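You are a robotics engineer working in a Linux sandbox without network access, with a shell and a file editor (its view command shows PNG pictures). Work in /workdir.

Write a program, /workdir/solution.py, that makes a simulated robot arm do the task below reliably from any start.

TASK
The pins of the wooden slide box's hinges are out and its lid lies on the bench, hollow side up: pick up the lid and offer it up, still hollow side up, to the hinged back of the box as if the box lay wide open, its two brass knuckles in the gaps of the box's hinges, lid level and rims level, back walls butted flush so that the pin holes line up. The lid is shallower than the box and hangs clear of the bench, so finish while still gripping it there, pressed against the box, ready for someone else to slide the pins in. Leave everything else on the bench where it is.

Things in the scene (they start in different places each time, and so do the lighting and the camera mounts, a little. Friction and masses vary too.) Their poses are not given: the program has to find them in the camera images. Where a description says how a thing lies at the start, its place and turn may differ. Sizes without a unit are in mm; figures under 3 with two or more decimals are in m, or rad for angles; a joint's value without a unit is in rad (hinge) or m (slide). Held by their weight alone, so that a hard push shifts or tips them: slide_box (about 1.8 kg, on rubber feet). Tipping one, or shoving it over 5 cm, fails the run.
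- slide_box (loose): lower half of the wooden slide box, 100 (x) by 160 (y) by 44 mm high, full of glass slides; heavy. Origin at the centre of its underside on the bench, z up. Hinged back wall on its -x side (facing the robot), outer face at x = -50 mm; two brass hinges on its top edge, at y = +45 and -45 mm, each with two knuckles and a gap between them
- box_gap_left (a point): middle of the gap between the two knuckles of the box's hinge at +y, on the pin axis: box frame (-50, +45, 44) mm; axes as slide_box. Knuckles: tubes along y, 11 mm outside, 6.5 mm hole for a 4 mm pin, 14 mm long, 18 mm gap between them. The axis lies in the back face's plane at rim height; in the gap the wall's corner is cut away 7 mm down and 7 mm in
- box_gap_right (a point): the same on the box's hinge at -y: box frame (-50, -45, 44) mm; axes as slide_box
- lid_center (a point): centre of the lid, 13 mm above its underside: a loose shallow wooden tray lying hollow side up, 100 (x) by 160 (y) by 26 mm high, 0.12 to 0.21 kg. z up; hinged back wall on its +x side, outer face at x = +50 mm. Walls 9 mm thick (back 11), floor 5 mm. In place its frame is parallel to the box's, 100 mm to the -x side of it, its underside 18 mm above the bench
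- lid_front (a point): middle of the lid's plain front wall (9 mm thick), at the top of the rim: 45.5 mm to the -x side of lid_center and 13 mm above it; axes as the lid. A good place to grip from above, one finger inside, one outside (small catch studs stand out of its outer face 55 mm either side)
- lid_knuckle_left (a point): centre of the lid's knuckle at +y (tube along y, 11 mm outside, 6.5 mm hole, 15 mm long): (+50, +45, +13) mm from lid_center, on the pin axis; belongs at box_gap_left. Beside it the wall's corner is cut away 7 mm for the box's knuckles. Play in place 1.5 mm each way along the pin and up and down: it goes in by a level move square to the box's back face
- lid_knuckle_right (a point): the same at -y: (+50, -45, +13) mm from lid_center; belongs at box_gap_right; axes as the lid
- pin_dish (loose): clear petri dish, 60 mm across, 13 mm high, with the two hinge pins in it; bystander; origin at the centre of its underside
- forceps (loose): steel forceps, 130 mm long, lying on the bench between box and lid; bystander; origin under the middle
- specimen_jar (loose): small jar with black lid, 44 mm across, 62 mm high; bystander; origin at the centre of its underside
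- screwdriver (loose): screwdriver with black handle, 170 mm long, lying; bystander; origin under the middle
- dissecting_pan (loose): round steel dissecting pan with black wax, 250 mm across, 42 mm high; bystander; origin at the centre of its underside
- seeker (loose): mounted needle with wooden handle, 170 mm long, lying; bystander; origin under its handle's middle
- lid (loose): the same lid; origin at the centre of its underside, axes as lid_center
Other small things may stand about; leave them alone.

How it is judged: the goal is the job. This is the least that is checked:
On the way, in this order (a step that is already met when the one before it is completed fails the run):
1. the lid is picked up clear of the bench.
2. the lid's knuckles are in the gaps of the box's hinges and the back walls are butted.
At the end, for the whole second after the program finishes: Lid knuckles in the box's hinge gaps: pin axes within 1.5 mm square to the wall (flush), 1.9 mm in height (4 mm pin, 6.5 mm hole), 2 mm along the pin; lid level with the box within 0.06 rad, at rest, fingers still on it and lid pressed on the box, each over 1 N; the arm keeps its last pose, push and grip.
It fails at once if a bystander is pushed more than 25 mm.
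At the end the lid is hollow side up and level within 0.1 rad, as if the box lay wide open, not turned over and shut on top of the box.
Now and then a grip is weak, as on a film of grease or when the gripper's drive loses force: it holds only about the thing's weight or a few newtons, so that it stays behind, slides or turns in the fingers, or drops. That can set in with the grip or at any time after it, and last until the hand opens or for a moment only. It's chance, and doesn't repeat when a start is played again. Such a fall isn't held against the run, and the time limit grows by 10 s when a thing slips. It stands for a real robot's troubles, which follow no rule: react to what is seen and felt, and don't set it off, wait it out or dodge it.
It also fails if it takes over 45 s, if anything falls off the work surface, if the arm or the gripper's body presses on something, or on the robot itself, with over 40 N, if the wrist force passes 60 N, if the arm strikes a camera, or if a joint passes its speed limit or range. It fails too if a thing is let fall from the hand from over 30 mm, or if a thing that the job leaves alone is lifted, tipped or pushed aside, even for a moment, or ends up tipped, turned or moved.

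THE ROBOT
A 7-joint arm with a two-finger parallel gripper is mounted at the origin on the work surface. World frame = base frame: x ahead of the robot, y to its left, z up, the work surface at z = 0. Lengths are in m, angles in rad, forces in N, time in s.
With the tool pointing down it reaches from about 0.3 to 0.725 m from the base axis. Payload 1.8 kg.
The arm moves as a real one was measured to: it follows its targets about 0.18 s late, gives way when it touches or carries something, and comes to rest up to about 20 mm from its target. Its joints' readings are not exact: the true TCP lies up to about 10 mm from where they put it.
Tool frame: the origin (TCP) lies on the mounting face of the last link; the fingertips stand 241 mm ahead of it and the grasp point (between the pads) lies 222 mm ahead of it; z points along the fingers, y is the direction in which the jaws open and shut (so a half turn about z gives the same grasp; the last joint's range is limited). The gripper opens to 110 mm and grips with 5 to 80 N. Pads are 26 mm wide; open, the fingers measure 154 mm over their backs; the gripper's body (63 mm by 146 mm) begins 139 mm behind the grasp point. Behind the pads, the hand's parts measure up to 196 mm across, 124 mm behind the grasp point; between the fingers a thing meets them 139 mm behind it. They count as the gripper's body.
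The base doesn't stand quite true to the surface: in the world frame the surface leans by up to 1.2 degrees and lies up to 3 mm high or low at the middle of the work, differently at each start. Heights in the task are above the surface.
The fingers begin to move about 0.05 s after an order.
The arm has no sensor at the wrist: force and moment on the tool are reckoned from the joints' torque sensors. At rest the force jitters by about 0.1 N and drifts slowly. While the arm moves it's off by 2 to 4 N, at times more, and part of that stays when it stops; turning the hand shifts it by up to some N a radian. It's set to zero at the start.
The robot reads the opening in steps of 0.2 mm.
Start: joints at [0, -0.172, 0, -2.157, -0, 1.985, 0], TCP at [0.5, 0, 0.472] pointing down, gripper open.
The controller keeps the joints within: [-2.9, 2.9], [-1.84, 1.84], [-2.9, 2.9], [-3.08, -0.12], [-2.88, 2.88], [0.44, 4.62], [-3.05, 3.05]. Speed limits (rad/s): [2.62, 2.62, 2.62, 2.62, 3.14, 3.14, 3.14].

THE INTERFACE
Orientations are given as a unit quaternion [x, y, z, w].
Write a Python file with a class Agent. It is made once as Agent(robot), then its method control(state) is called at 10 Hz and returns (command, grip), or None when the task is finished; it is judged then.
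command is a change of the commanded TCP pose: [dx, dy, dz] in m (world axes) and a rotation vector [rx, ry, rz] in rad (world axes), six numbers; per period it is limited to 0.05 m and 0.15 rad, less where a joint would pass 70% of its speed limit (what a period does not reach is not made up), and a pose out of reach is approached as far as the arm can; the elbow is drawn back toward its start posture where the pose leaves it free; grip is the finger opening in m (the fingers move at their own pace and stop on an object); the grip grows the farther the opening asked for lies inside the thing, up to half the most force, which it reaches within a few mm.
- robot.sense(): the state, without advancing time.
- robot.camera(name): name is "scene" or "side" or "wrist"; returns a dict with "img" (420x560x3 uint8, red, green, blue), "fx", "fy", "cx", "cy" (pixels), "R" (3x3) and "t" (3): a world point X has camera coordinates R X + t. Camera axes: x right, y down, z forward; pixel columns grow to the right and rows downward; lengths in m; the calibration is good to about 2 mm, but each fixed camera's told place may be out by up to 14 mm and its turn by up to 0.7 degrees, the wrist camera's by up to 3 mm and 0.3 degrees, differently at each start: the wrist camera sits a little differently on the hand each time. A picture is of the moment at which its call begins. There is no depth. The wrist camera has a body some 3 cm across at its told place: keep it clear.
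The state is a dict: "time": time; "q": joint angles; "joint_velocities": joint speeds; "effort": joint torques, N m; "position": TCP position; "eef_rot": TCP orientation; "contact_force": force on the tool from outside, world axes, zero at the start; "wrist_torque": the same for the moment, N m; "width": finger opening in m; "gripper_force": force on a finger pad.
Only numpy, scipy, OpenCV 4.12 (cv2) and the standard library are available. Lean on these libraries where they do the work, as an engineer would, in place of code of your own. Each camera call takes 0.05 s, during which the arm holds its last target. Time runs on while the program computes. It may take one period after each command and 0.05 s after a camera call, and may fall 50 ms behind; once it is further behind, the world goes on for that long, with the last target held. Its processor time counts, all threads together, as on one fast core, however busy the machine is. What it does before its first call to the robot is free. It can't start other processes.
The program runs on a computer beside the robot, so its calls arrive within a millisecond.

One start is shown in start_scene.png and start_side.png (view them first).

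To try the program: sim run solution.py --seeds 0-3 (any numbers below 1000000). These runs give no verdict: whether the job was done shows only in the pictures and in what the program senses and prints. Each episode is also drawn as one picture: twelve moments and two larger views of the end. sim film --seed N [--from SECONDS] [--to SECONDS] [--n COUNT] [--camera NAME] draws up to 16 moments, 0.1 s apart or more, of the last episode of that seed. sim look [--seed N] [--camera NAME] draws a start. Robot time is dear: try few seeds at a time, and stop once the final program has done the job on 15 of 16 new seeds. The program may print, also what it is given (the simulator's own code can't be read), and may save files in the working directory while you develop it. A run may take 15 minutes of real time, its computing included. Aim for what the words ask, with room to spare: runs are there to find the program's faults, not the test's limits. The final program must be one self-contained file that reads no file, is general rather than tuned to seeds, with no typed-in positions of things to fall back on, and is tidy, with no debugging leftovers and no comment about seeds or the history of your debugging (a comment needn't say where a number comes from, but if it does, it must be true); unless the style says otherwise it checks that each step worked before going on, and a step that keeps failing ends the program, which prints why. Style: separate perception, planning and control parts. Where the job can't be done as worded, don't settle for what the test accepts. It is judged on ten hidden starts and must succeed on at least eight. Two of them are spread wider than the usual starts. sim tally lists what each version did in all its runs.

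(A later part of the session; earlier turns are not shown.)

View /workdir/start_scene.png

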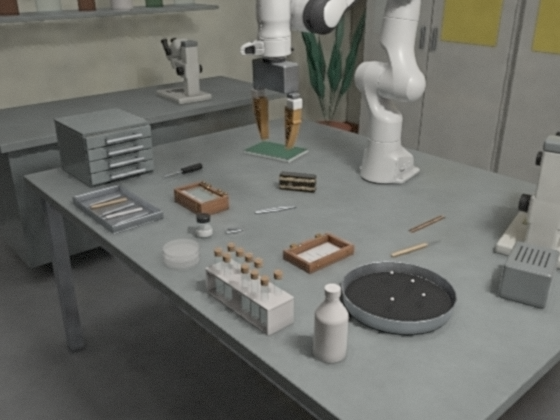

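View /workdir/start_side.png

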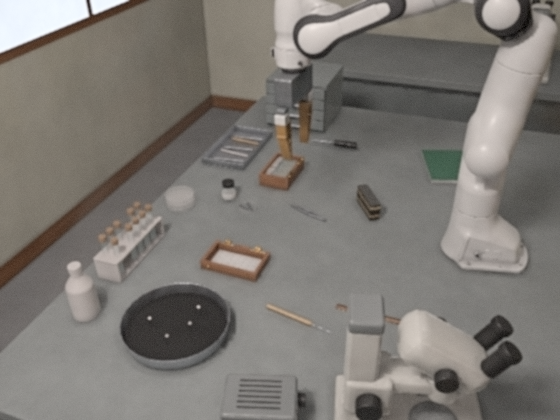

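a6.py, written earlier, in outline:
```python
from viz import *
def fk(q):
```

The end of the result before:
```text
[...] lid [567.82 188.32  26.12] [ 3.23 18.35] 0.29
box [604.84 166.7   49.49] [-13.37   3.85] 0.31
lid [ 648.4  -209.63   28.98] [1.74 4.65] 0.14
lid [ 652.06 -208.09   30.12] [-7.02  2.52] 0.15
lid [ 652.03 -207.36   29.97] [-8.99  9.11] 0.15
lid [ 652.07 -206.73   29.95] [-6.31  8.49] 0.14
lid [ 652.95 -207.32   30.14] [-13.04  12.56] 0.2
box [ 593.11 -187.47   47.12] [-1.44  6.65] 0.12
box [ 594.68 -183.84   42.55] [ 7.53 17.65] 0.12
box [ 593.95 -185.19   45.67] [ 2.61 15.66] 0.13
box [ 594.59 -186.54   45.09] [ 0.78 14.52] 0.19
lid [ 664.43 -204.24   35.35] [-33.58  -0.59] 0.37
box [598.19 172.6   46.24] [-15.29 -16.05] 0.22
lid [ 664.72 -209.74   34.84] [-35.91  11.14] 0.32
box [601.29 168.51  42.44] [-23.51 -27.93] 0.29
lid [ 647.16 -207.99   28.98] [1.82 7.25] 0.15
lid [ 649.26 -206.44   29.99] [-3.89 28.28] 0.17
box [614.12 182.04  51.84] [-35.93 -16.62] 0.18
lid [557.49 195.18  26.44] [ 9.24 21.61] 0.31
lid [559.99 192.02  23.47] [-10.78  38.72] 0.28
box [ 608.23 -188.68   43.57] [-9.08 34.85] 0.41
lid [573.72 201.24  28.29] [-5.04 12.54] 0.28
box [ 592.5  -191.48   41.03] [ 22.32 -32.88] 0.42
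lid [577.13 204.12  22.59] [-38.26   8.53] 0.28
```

```bash
cd /workdir; cat > a10.py <<'E'
from a6 import *
from scipy.optimize import least_squares
np.set_printoptions(precision=4)
Q0=np.array([0,-0.172,0,-2.157,0,1.985,0])
TR=list(traces()); TR=[TR[0],[t for t in TR[2] if t[0]['time']<25],[t for t in TR[3] if t[0]['time']<11]]
def ik(q,c,al):
    T,J=fk(q); T=T.copy(); T[:3,3]+=c[:3]; T[:3,:3]=Rotation.from_rotvec(c[3:]).as_matrix()@T[:3,:3]
    q=q+al*(np.eye(7)-np.linalg.pinv(J)@J)@(Q0-q)
    for _ in range(3):
        M,J=fk(q); q=q+np.linalg.pinv(J)@np.r_[T[:3,3]-M[:3,3],Rotation.from_matrix(T[:3,:3]@M[:3,:3].T).as_rotvec()]
    return q
def targets(tr,al):
    q=tr[0][0]['q'].copy(); t=[0];Q=[q]
    for i,(st,c,*_) in enumerate(tr[:-1]):
        t1=tr[i+1][0]['time']; t+= [t1-.1+1e-6,t1]; Q.append(q); q=ik(q,np.array(c[0],float),al); Q.append(q)
    return np.array(t),np.array(Q)
def simul(t,Q,p,ts):  # p (...,5,7): delay,w,zeta,b,bias
    dt=.005; n=int(ts[-1]/dt)+2; tt=np.arange(n)*dt
    qd=np.stack([np.interp(tt[:,None]-p[:,0,j],t,Q[:,j]) for j in range(7)],-1)
    q=qd[0].copy(); v=q*0; o=np.zeros_like(qd); w,z,b,c=p[:,1],p[:,2],p[:,3],p[:,4]
    for k in range(n):
        o[k]=q; v=v+dt*w*w*(qd[k]-q-c); v=np.sign(v)*np.maximum(abs(v)-dt*w*w*b,0)/(1+2*z*w*dt); q=q+v*dt
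    return o[np.round(ts/dt).astype(int)]
if __name__=='__main__':
  for al in (.02,.05,.1):
    TG=[targets(tr,al) for tr in TR]; ts=[np.array([s[0]['time'] for s in tr]) for tr in TR]; qs=[np.array([s[0]['q'] for s in tr]) for tr in TR]
    p=np.array([.04,16,.9,.015,0])[:,None]*np.ones(7); h=np.array([.003,.3,.02,.0005,.0005])
    for it in range(10):
        P=np.array([p]+[p+np.eye(5)[i][:,None]*h[i] for i in range(5)])
        R=np.concatenate([simul(*tg,P,t)-q[:,None] for tg,t,q in zip(TG,ts,qs)])
        for j in range(7):
            Jm=R[:,1:,j]-R[:,:1,j]; w=1/np.sqrt(1+(R[:,0,j]/.002)**2)
            p[:,j]-=np.clip(np.linalg.solve(Jm.T@(Jm*w[:,None])+1e-7*np.eye(5),Jm.T@(w*R[:,0,j])),-6,6)*h
    print(al,p,R[:,0].std(0),np.median(abs(R[:,0]),0),sep='\n')
E
python3 a10.py
```

```text
0.02
[[ 0.1952  0.0828 -0.14    0.0768 -0.14    0.0605  0.0836]
 [15.6205 10.5286 28.6998 20.6177 26.0968 10.3185 23.4022]
 [ 1.1193  0.5756  1.0138  1.6031  1.0149  0.6379  1.3603]
 [ 0.0059  0.0173  0.0191  0.0167  0.0417  0.0212  0.0098]
 [-0.0161 -0.0045  0.0202  0.0041 -0.02   -0.0093 -0.0015]]
[0.1069 0.0103 0.1123 0.0093 0.0402 0.0068 0.0297]
[0.0647 0.0052 0.0588 0.0061 0.0113 0.0038 0.0085]
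0.05
[[ 0.2118  0.0822 -0.14    0.0773 -0.1066  0.0607  0.0784]
 [ 9.2164 10.4334 31.327  20.7636 14.9573 10.3155 21.6998]
 [-0.0702  0.5933 -0.0328  1.6084 -0.105   0.6375  1.3225]
 [ 0.0306  0.017   0.045   0.0167  0.0432  0.0211  0.0107]
 [-0.0272 -0.0044  0.0168  0.0041 -0.0081 -0.0092 -0.0005]]
[0.0989 0.01   0.1027 0.0093 0.0403 0.0065 0.0288]
[0.0667 0.0056 0.0584 0.0061 0.0066 0.0038 0.01  ]
0.1
[[ 0.2061  0.0846 -0.14    0.0777 -0.0987  0.0608  0.0724]
 [ 9.2051 10.5426 18.1358 20.7851 19.0434 10.3132 21.6912]
 [-0.0973  0.5999 -0.06    1.6046 -0.221   0.6363  1.3841]
 [ 0.0351  0.0168  0.045   0.0167  0.045   0.0211  0.0115]
 [-0.0278 -0.0043  0.0247  0.0041 -0.0093 -0.0092 -0.0012]]
[0.0992 0.01   0.1032 0.0093 0.0404 0.0065 0.0292]
[0.0669 0.0055 0.0643 0.0061 0.0078 0.0038 0.0098]
```

```bash
cd /workdir; cat > a11.py <<'E'
from a10 import *
np.set_printoptions(precision=3)
for tr in TR[:1]:
  t,Q=targets(tr,.02)
  for i in range(0,len(tr),4):
    st=tr[i][0]; print('%.2f'%st['time'],st['q'],Q[2*i],st['joint_velocities'][[0,2]])
E
python3 a11.py
```

```text
0.00 [-0.    -0.169  0.    -2.158 -0.     1.985  0.   ] [-0.    -0.169  0.    -2.158 -0.     1.985  0.   ] [-0.001 -0.001]
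0.55 [ 0.    -0.173 -0.    -2.11  -0.     1.938  0.   ] [-0.    -0.193  0.    -2.029 -0.     1.833  0.   ] [-0.    -0.001]
0.95 [ 0.    -0.196  0.    -1.968 -0.     1.781  0.   ] [-0.    -0.188  0.    -1.872 -0.     1.679  0.   ] [-0.002 -0.001]
1.35 [-0.    -0.196 -0.    -1.889  0.     1.709 -0.   ] [-0.    -0.188  0.    -1.872 -0.     1.679  0.   ] [0. 0.]
1.75 [ 0.    -0.196 -0.    -1.889 -0.     1.708 -0.   ] [-0.    -0.188  0.    -1.872 -0.     1.679  0.   ] [0.001 0.   ]
2.20 [ 0.002 -0.194  0.002 -1.891 -0.     1.708  0.003] [ 0.026 -0.19   0.037 -1.924  0.007  1.73   0.061] [0.051 0.061]
2.60 [ 0.062 -0.175  0.069 -1.958 -0.     1.771  0.119] [ 0.078 -0.163  0.111 -1.997  0.019  1.831  0.182] [0.175 0.174]
3.00 [ 0.129 -0.132  0.128 -2.014  0.001  1.871  0.244] [ 0.132 -0.1    0.183 -2.028  0.021  1.926  0.306] [0.176 0.132]
3.40 [ 0.202 -0.06   0.17  -2.029  0.001  1.956  0.359] [ 0.16  -0.054  0.216 -2.028  0.014  1.971  0.37 ] [0.144 0.012]
3.80 [ 0.211 -0.05   0.165 -2.029  0.001  1.963  0.368] [ 0.162 -0.054  0.214 -2.028  0.014  1.971  0.37 ] [ 0.016 -0.032]
4.20 [ 0.229 -0.05   0.146 -2.029  0.001  1.963  0.368] [ 0.163 -0.054  0.213 -2.028  0.014  1.971  0.37 ] [ 0.05  -0.048]
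4.65 [ 0.232 -0.064  0.078 -2.047  0.001  1.963  0.32 ] [ 0.097 -0.127  0.132 -2.111  0.019  1.981  0.221] [-0.102 -0.285]
5.05 [ 0.17  -0.121 -0.018 -2.108  0.001  1.964  0.17 ] [ 0.031 -0.164  0.046 -2.153  0.008  1.985  0.073] [-0.165 -0.21 ]
5.45 [ 0.097 -0.145 -0.098 -2.134 -0.008  1.967  0.023] [-0.035 -0.164 -0.042 -2.153 -0.008  1.985 -0.074] [-0.198 -0.191]
5.85 [ 0.013 -0.145 -0.169 -2.134 -0.017  1.974 -0.128] [-0.101 -0.127 -0.129 -2.111 -0.019  1.981 -0.221] [-0.22  -0.163]
6.25 [-0.078 -0.117 -0.227 -2.099 -0.018  1.977 -0.28 ] [-0.166 -0.054 -0.21  -2.028 -0.014  1.971 -0.37 ] [-0.238 -0.126]
6.65 [-0.135 -0.066 -0.244 -2.048 -0.018  1.977 -0.354] [-0.167 -0.054 -0.209 -2.028 -0.014  1.971 -0.37 ] [0.001 0.031]
7.05 [-0.154 -0.066 -0.218 -2.047 -0.018  1.977 -0.354] [-0.168 -0.054 -0.209 -2.028 -0.014  1.971 -0.37 ] [-0.077  0.069]
7.50 [-0.182 -0.065 -0.191 -2.047 -0.018  1.977 -0.398] [-0.164 -0.048 -0.213 -2.048 -0.013  1.998 -0.58 ] [-0.035  0.037]
7.90 [-0.198 -0.04  -0.177 -2.063 -0.018  2.012 -0.779] [-0.158 -0.032 -0.22  -2.086 -0.011  2.053 -1.001] [-0.04   0.036]
8.30 [-0.214 -0.021 -0.162 -2.098 -0.018  2.064 -1.198] [-0.156 -0.012 -0.223 -2.12  -0.008  2.108 -1.423] [-0.041  0.038]
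8.70 [-0.231 -0.001 -0.146 -2.131 -0.018  2.116 -1.618] [-0.158  0.011 -0.222 -2.151 -0.002  2.163 -1.846] [-0.045  0.043]
9.10 [-0.249  0.019 -0.129 -2.152 -0.017  2.153 -1.911] [-0.162  0.017 -0.218 -2.159  0.     2.176 -1.952] [-0.04   0.042]
9.50 [-0.264  0.019 -0.114 -2.152 -0.017  2.154 -1.927] [-0.166  0.017 -0.215 -2.159  0.     2.176 -1.952] [-0.034  0.034]
10.05 [-0.279  0.019 -0.098 -2.152 -0.017  2.154 -1.927] [-0.156  0.003 -0.201 -2.175 -0.004  2.179 -1.821] [-0.007  0.01 ]
10.45 [-0.27   0.008 -0.04  -2.176 -0.015  2.161 -1.561] [-0.112 -0.044 -0.147 -2.23  -0.012  2.186 -1.299] [0.094 0.177]
10.85 [-0.231 -0.034  0.024 -2.224 -0.015  2.168 -1.045] [-0.073 -0.075 -0.084 -2.267 -0.011  2.19  -0.779] [0.095 0.152]
11.25 [-0.19  -0.06   0.085 -2.255 -0.009  2.173 -0.528] [-0.039 -0.091 -0.014 -2.286 -0.003  2.191 -0.261] [0.109 0.151]
11.65 [-0.143 -0.07   0.143 -2.266 -0.003  2.175 -0.008] [-0.006 -0.091  0.058 -2.286  0.008  2.191  0.257] [0.125 0.139]
12.05 [-0.09  -0.071  0.195 -2.266  0.001  2.177  0.514] [ 0.028 -0.075  0.129 -2.267  0.015  2.19   0.776] [0.145 0.117]
12.45 [-0.027 -0.07   0.236 -2.263  0.001  2.18   1.038] [ 0.065 -0.044  0.194 -2.23   0.015  2.186  1.297] [0.168 0.087]
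12.85 [ 0.046 -0.041  0.263 -2.226  0.001  2.18   1.56 ] [ 0.111  0.003  0.246 -2.175  0.004  2.179  1.821] [0.197 0.047]
13.25 [ 0.114  0.003  0.27  -2.18   0.001  2.18   1.928] [ 0.129  0.017  0.252 -2.159 -0.001  2.176  1.952] [ 0.033 -0.001]
13.65 [ 0.134  0.006  0.242 -2.177  0.001  2.18   1.941] [ 0.135  0.017  0.246 -2.159 -0.001  2.176  1.952] [ 0.082 -0.084]
14.20 [ 0.172  0.006  0.206 -2.177  0.001  2.18   1.942] [ 0.141  0.02   0.24  -2.155 -0.001  2.176  1.952] [ 0.021 -0.023]
14.60 [ 0.193  0.007  0.184 -2.175  0.001  2.18   1.942] [ 0.146  0.02   0.234 -2.155 -0.001  2.176  1.952] [ 0.063 -0.063]
15.00 [ 0.217  0.009  0.16  -2.173  0.001  2.18   1.942] [ 0.15   0.022  0.229 -2.152 -0.002  2.175  1.952] [ 0.052 -0.055]
15.40 [ 0.237  0.01   0.14  -2.172  0.001  2.18   1.942] [ 0.155  0.025  0.224 -2.149 -0.002  2.175  1.951] [ 0.047 -0.046]
15.80 [ 0.254  0.012  0.122 -2.169  0.001  2.18   1.942] [ 0.159  0.025  0.22  -2.149 -0.002  2.175  1.951] [ 0.04 -0.04]
16.20 [ 0.269  0.014  0.107 -2.167  0.001  2.18   1.942] [ 0.163  0.028  0.215 -2.145 -0.003  2.174  1.951] [ 0.032 -0.036]
16.60 [ 0.281  0.015  0.094 -2.166  0.001  2.18   1.942] [ 0.168  0.029  0.212 -2.144 -0.003  2.174  1.953] [ 0.03  -0.029]
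17.00 [ 0.294  0.016  0.084 -2.165  0.001  2.18   1.942] [ 0.172  0.029  0.208 -2.144 -0.003  2.174  1.953] [ 0.026 -0.026]
17.40 [ 0.304  0.017  0.075 -2.164  0.001  2.18   1.942] [ 0.176  0.03   0.206 -2.143 -0.003  2.173  1.954] [ 0.028 -0.019]
17.80 [ 0.312  0.017  0.066 -2.163  0.001  2.18   1.942] [ 0.181  0.031  0.203 -2.141 -0.003  2.173  1.956] [ 0.019 -0.019]
18.20 [ 0.321  0.018  0.06  -2.162  0.001  2.18   1.943] [ 0.184  0.031  0.2   -2.141 -0.003  2.173  1.956] [ 0.017 -0.017]
18.60 [ 0.327  0.019  0.054 -2.161  0.001  2.18   1.944] [ 0.187  0.032  0.198 -2.14  -0.003  2.173  1.958] [ 0.019 -0.011]
19.00 [ 0.333  0.019  0.049 -2.161  0.001  2.18   1.945] [ 0.19   0.031  0.195 -2.139 -0.003  2.17   1.958] [ 0.012 -0.013]
19.40 [ 0.338  0.019  0.044 -2.159  0.001  2.18   1.945] [ 0.192  0.031  0.193 -2.139 -0.003  2.17   1.958] [ 0.011 -0.011]
19.80 [ 0.342  0.019  0.04  -2.158  0.001  2.18   1.945] [ 0.195  0.03   0.191 -2.137 -0.002  2.168  1.957] [ 0.01 -0.01]
20.20 [ 0.346  0.019  0.036 -2.158  0.001  2.18   1.945] [ 0.197  0.028  0.189 -2.136 -0.002  2.165  1.957] [ 0.009 -0.008]
20.60 [ 0.349  0.019  0.033 -2.156  0.001  2.18   1.945] [ 0.198  0.028  0.187 -2.136 -0.002  2.165  1.957] [ 0.008 -0.008]
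21.00 [ 0.352  0.019  0.03  -2.155  0.001  2.18   1.945] [ 0.2    0.027  0.185 -2.135 -0.002  2.163  1.957] [ 0.006 -0.007]
```

```bash
cd /workdir; sed -i 's|q=q+al\*(np.eye(7)-np.linalg.pinv(J)@J)@(Q0-q)|q=q-al*(np.eye(7)-np.linalg.pinv(J)@J)[:,2]*q[2]|; s|for al in (.02,.05,.1)|for al in (.07,.08,.09,.1)|' a10.py; python3 a10.py
```

```text
0.07
[[ 0.046   0.1137  0.0312  0.0747 -0.0527  0.0652  0.0514]
 [ 8.6436 12.1697  8.6957 19.8987  6.8183 10.5713 14.1285]
 [ 0.2997  0.481   0.3988  1.5707  0.635   0.6235  1.    ]
 [ 0.0143  0.0181  0.0128  0.0168  0.019   0.0214  0.0126]
 [-0.0072 -0.0065  0.0063  0.0041  0.0021 -0.0092 -0.0027]]
[0.0085 0.0085 0.0088 0.0094 0.0083 0.0056 0.0058]
[0.0047 0.0034 0.0054 0.0059 0.0029 0.0028 0.0039]
0.08
[[ 0.0147  0.1121  0.0723  0.0743 -0.0207  0.0651  0.0456]
 [10.6517 12.0217  9.4888 19.7004  7.6577 10.5607 13.0939]
 [ 0.442   0.4787  0.2092  1.5593  0.5329  0.6233  0.9543]
 [ 0.0209  0.0182  0.0188  0.0168  0.0206  0.0214  0.0142]
 [-0.0095 -0.0067  0.0074  0.0041  0.001  -0.0092 -0.0039]]
[0.0114 0.0084 0.0112 0.0094 0.0057 0.0055 0.0053]
[0.0094 0.0032 0.0087 0.0059 0.0022 0.0028 0.0032]
0.09
[[-0.0688  0.1095  0.0902  0.074  -0.0023  0.065   0.0247]
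 [15.031  11.7948 11.2595 19.5759  8.3851 10.557  10.3556]
 [ 1.2489  0.477   0.1674  1.5521  0.4918  0.6232  0.847 ]
 [ 0.0255  0.0184  0.0234  0.0167  0.0216  0.0214  0.0172]
 [-0.0094 -0.0068  0.0063  0.0041  0.0002 -0.0092 -0.0046]]
[0.0158 0.0084 0.0164 0.0094 0.0041 0.0054 0.0051]
[0.0105 0.0032 0.0109 0.0059 0.0016 0.0028 0.0032]
0.1
[[-0.126   0.108   0.1021  0.0739  0.0171  0.065   0.0161]
 [14.6732 11.6793 12.8108 19.5084  7.8471 10.5563  9.6636]
 [ 1.6247  0.4759  0.1458  1.5481  0.4122  0.6231  0.8231]
 [ 0.0308  0.0186  0.0287  0.0167  0.0228  0.0215  0.0194]
 [-0.0075 -0.0069  0.0038  0.0041  0.0005 -0.0092 -0.0054]]
[0.0199 0.0084 0.0218 0.0094 0.004  0.0054 0.0053]
[0.011  0.0031 0.0135 0.0059 0.0012 0.0028 0.003 ]
```

```bash
cd /workdir; cat > a12.py <<'E'
from a10 import *
TR=list(traces())
img=np.full((1500,1800,3),255,np.uint8)
for k,tr in enumerate([TR[0],TR[2],TR[3]]):
    t,Q=targets(tr,.075); ts=np.array([s[0]['time'] for s in tr]); q=np.array([s[0]['q'] for s in tr]); v=np.array([s[0]['joint_velocities'] for s in tr])
    for r,j in enumerate((1,3,5,4,6)):
        e=np.interp(ts-.135,t,Q[:,j])-q[:,j]; o=(k*5+r)*100+50
        for m in(-40,-20,0,20,40): cv2.line(img,(0,o+m),(1800,o+m),(220,220,220) if m else (0,0,0))
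        cv2.putText(img,f'q{j+1}',(1760,o),0,.6,0)
        for a,b,c in zip(ts,e,v[:,j]): cv2.circle(img,(int(a*54),int(o-np.clip(b*1000,-49,49))),2,(0,0,255) if c>.004 else (255,0,0) if c<-.004 else (150,150,150),-1)
cv2.imwrite('z.png',img)
E
python3 a12.py
```

View /workdir/z.png

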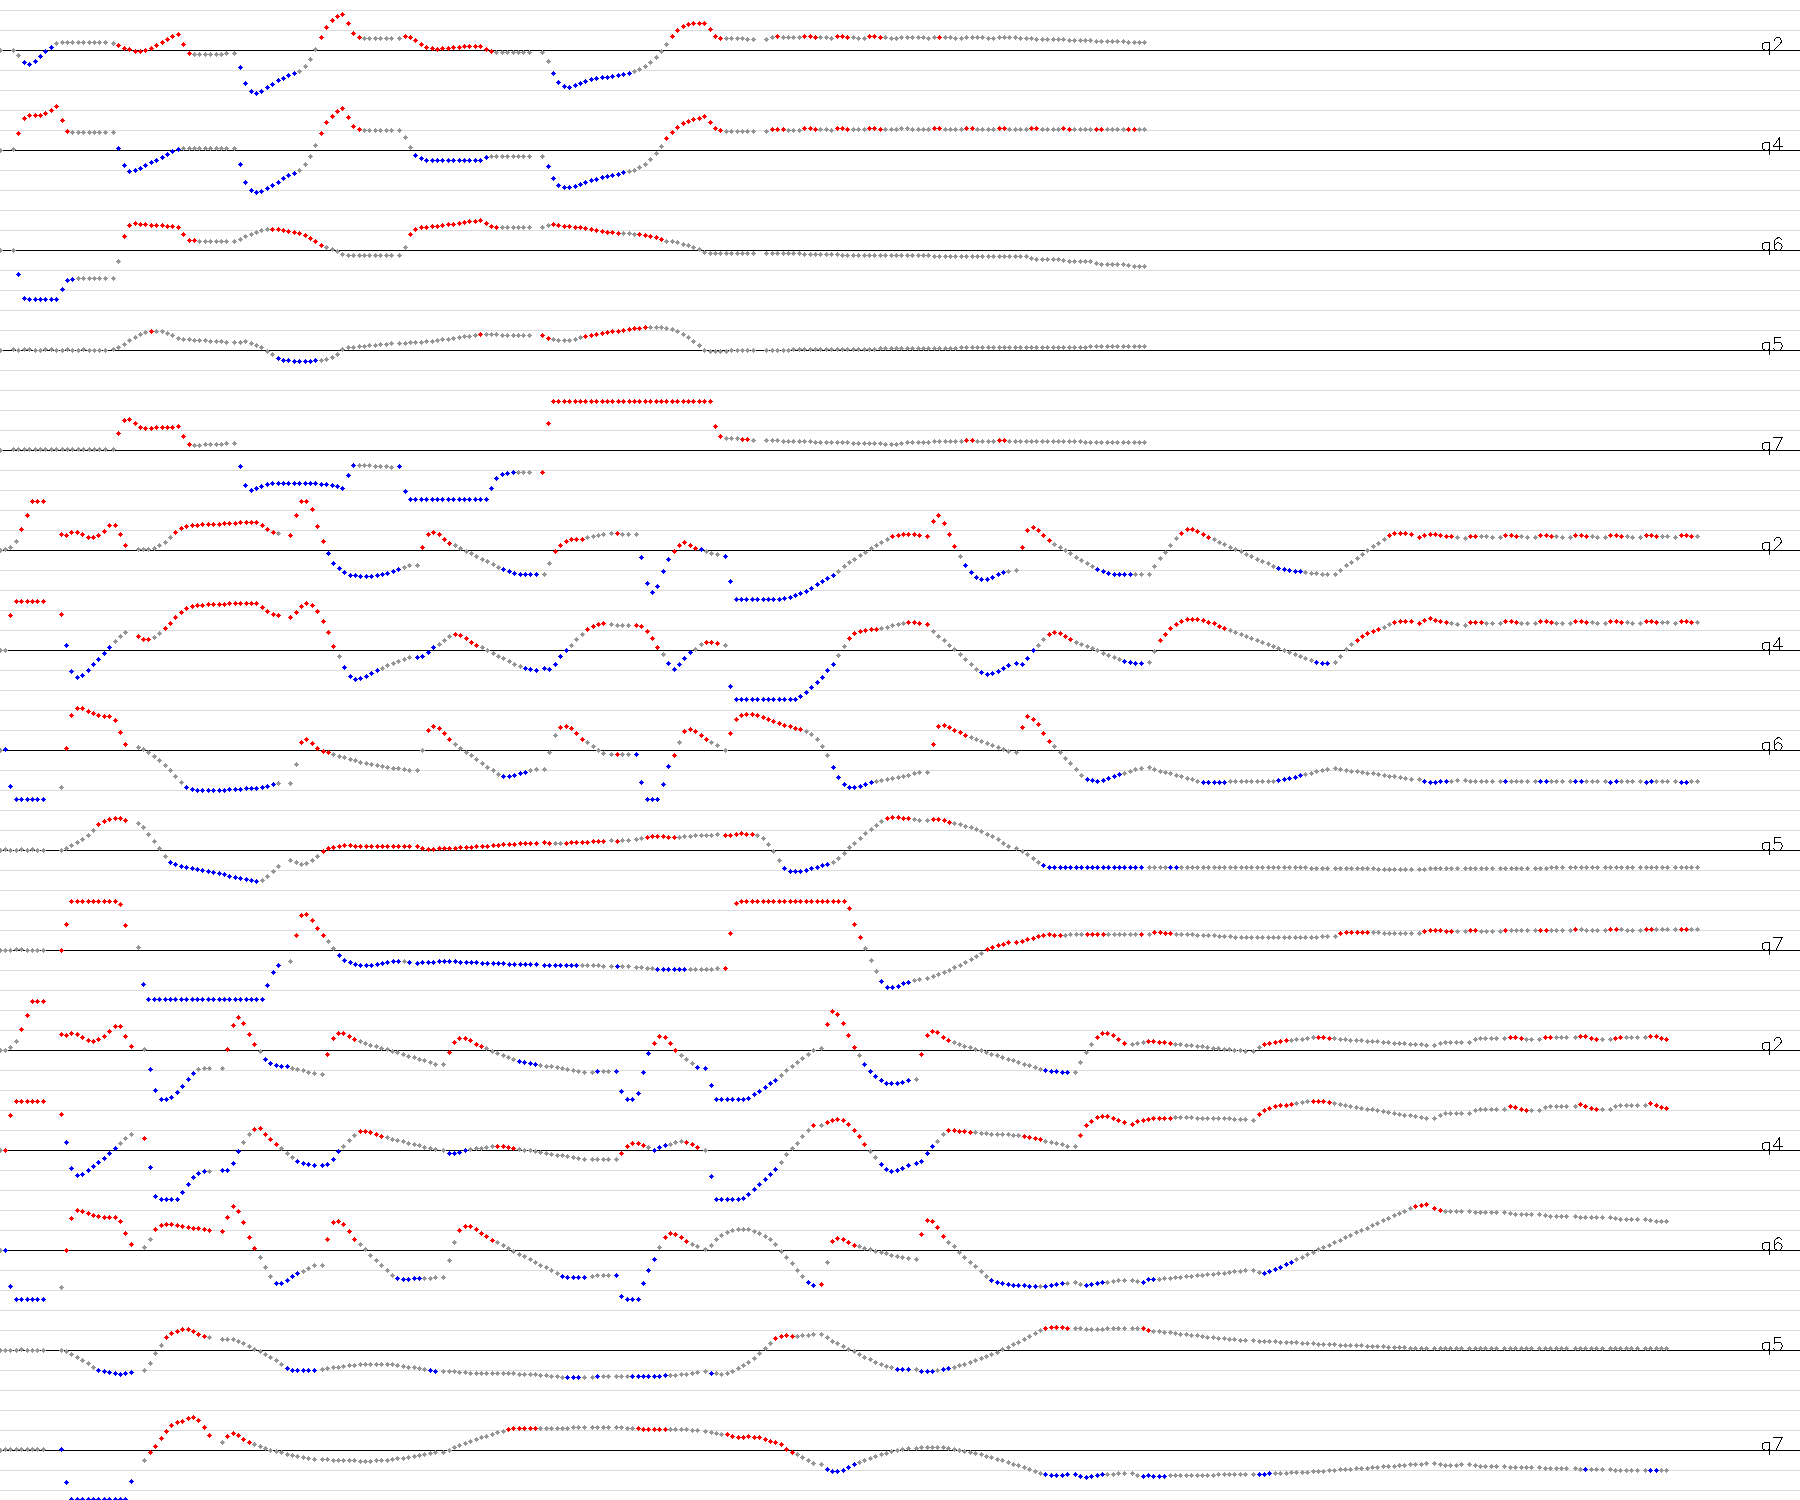

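```bash
cd /workdir; cat > a13.py <<'E'
from a10 import *
TR=list(traces())
img=np.full((1500,1800,3),255,np.uint8)
KQ=np.array([40,30,50,25,35,25,10.]);KX=np.array([750,750,750,15,15,15.])
for kx in (750,400):
 KX[:3]=kx; A=[[] for _ in range(7)]
 for k,tr in enumerate([TR[0],TR[2],TR[3]]):
    t,Q=targets(tr,.075); ts=np.array([s[0]['time'] for s in tr]); q=np.array([s[0]['q'] for s in tr]); v=np.array([s[0]['joint_velocities'] for s in tr])
    E=np.array([np.interp(ts-.15,t,Q[:,j]) for j in range(7)]).T-q
    tau=np.array([KQ*e+fk(qq)[1].T@(KX*(fk(qq)[1]@e)) for e,qq in zip(E,q)])
    ok=(abs(v).max(1)<.12)&((k<2)|(ts<11))
    for j in range(7): m=ok&(abs(v[:,j])>.004); A[j]+=list(zip(tau[m,j],np.sign(v[m,j])))
    if kx==750:
     for r,j in enumerate((1,3,5,4,6)):
        e=tau[:,j]/60; o=(k*5+r)*100+50
        for m in(-33,-17,0,17,33): cv2.line(img,(0,o+m),(1800,o+m),(220,220,220) if m else (0,0,0))
        cv2.putText(img,f'q{j+1}',(1760,o),0,.6,0)
        for a,b,c in zip(ts,e,v[:,j]): cv2.circle(img,(int(a*54),int(o-np.clip(b*1000,-49,49))),2,(0,0,255) if c>.004 else (255,0,0) if c<-.004 else (150,150,150),-1)
 for j,a in enumerate(A):
    a=np.array(a); print(kx,j+1,[ (np.median(a[a[:,1]==s,0]).round(2),a[a[:,1]==s,0].std().round(2)) for s in (1,-1)])
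cv2.imwrite('z.png',img)
E
python3 a13.py
```

View /workdir/z.png

```text
750 1 [(np.float64(1.17), np.float64(0.71)), (np.float64(-1.4), np.float64(0.6))]
750 2 [(np.float64(0.14), np.float64(1.06)), (np.float64(-3.33), np.float64(0.72))]
750 3 [(np.float64(1.37), np.float64(0.63)), (np.float64(-0.38), np.float64(0.66))]
750 4 [(np.float64(2.34), np.float64(0.57)), (np.float64(-0.2), np.float64(0.89))]
750 5 [(np.float64(0.13), np.float64(0.34)), (np.float64(-0.62), np.float64(0.19))]
750 6 [(np.float64(0.8), np.float64(0.5)), (np.float64(-0.64), np.float64(0.22))]
750 7 [(np.float64(0.23), np.float64(0.14)), (np.float64(-0.3), np.float64(0.09))]
400 1 [(np.float64(0.92), np.float64(0.56)), (np.float64(-1.32), np.float64(0.43))]
400 2 [(np.float64(0.37), np.float64(0.6)), (np.float64(-2.0), np.float64(0.38))]
400 3 [(np.float64(1.42), np.float64(0.39)), (np.float64(-0.63), np.float64(0.69))]
400 4 [(np.float64(1.46), np.float64(0.34)), (np.float64(-0.32), np.float64(0.46))]
400 5 [(np.float64(0.14), np.float64(0.33)), (np.float64(-0.62), np.float64(0.19))]
400 6 [(np.float64(0.69), np.float64(0.36)), (np.float64(-0.78), np.float64(0.2))]
400 7 [(np.float64(0.23), np.float64(0.14)), (np.float64(-0.3), np.float64(0.09))]
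```

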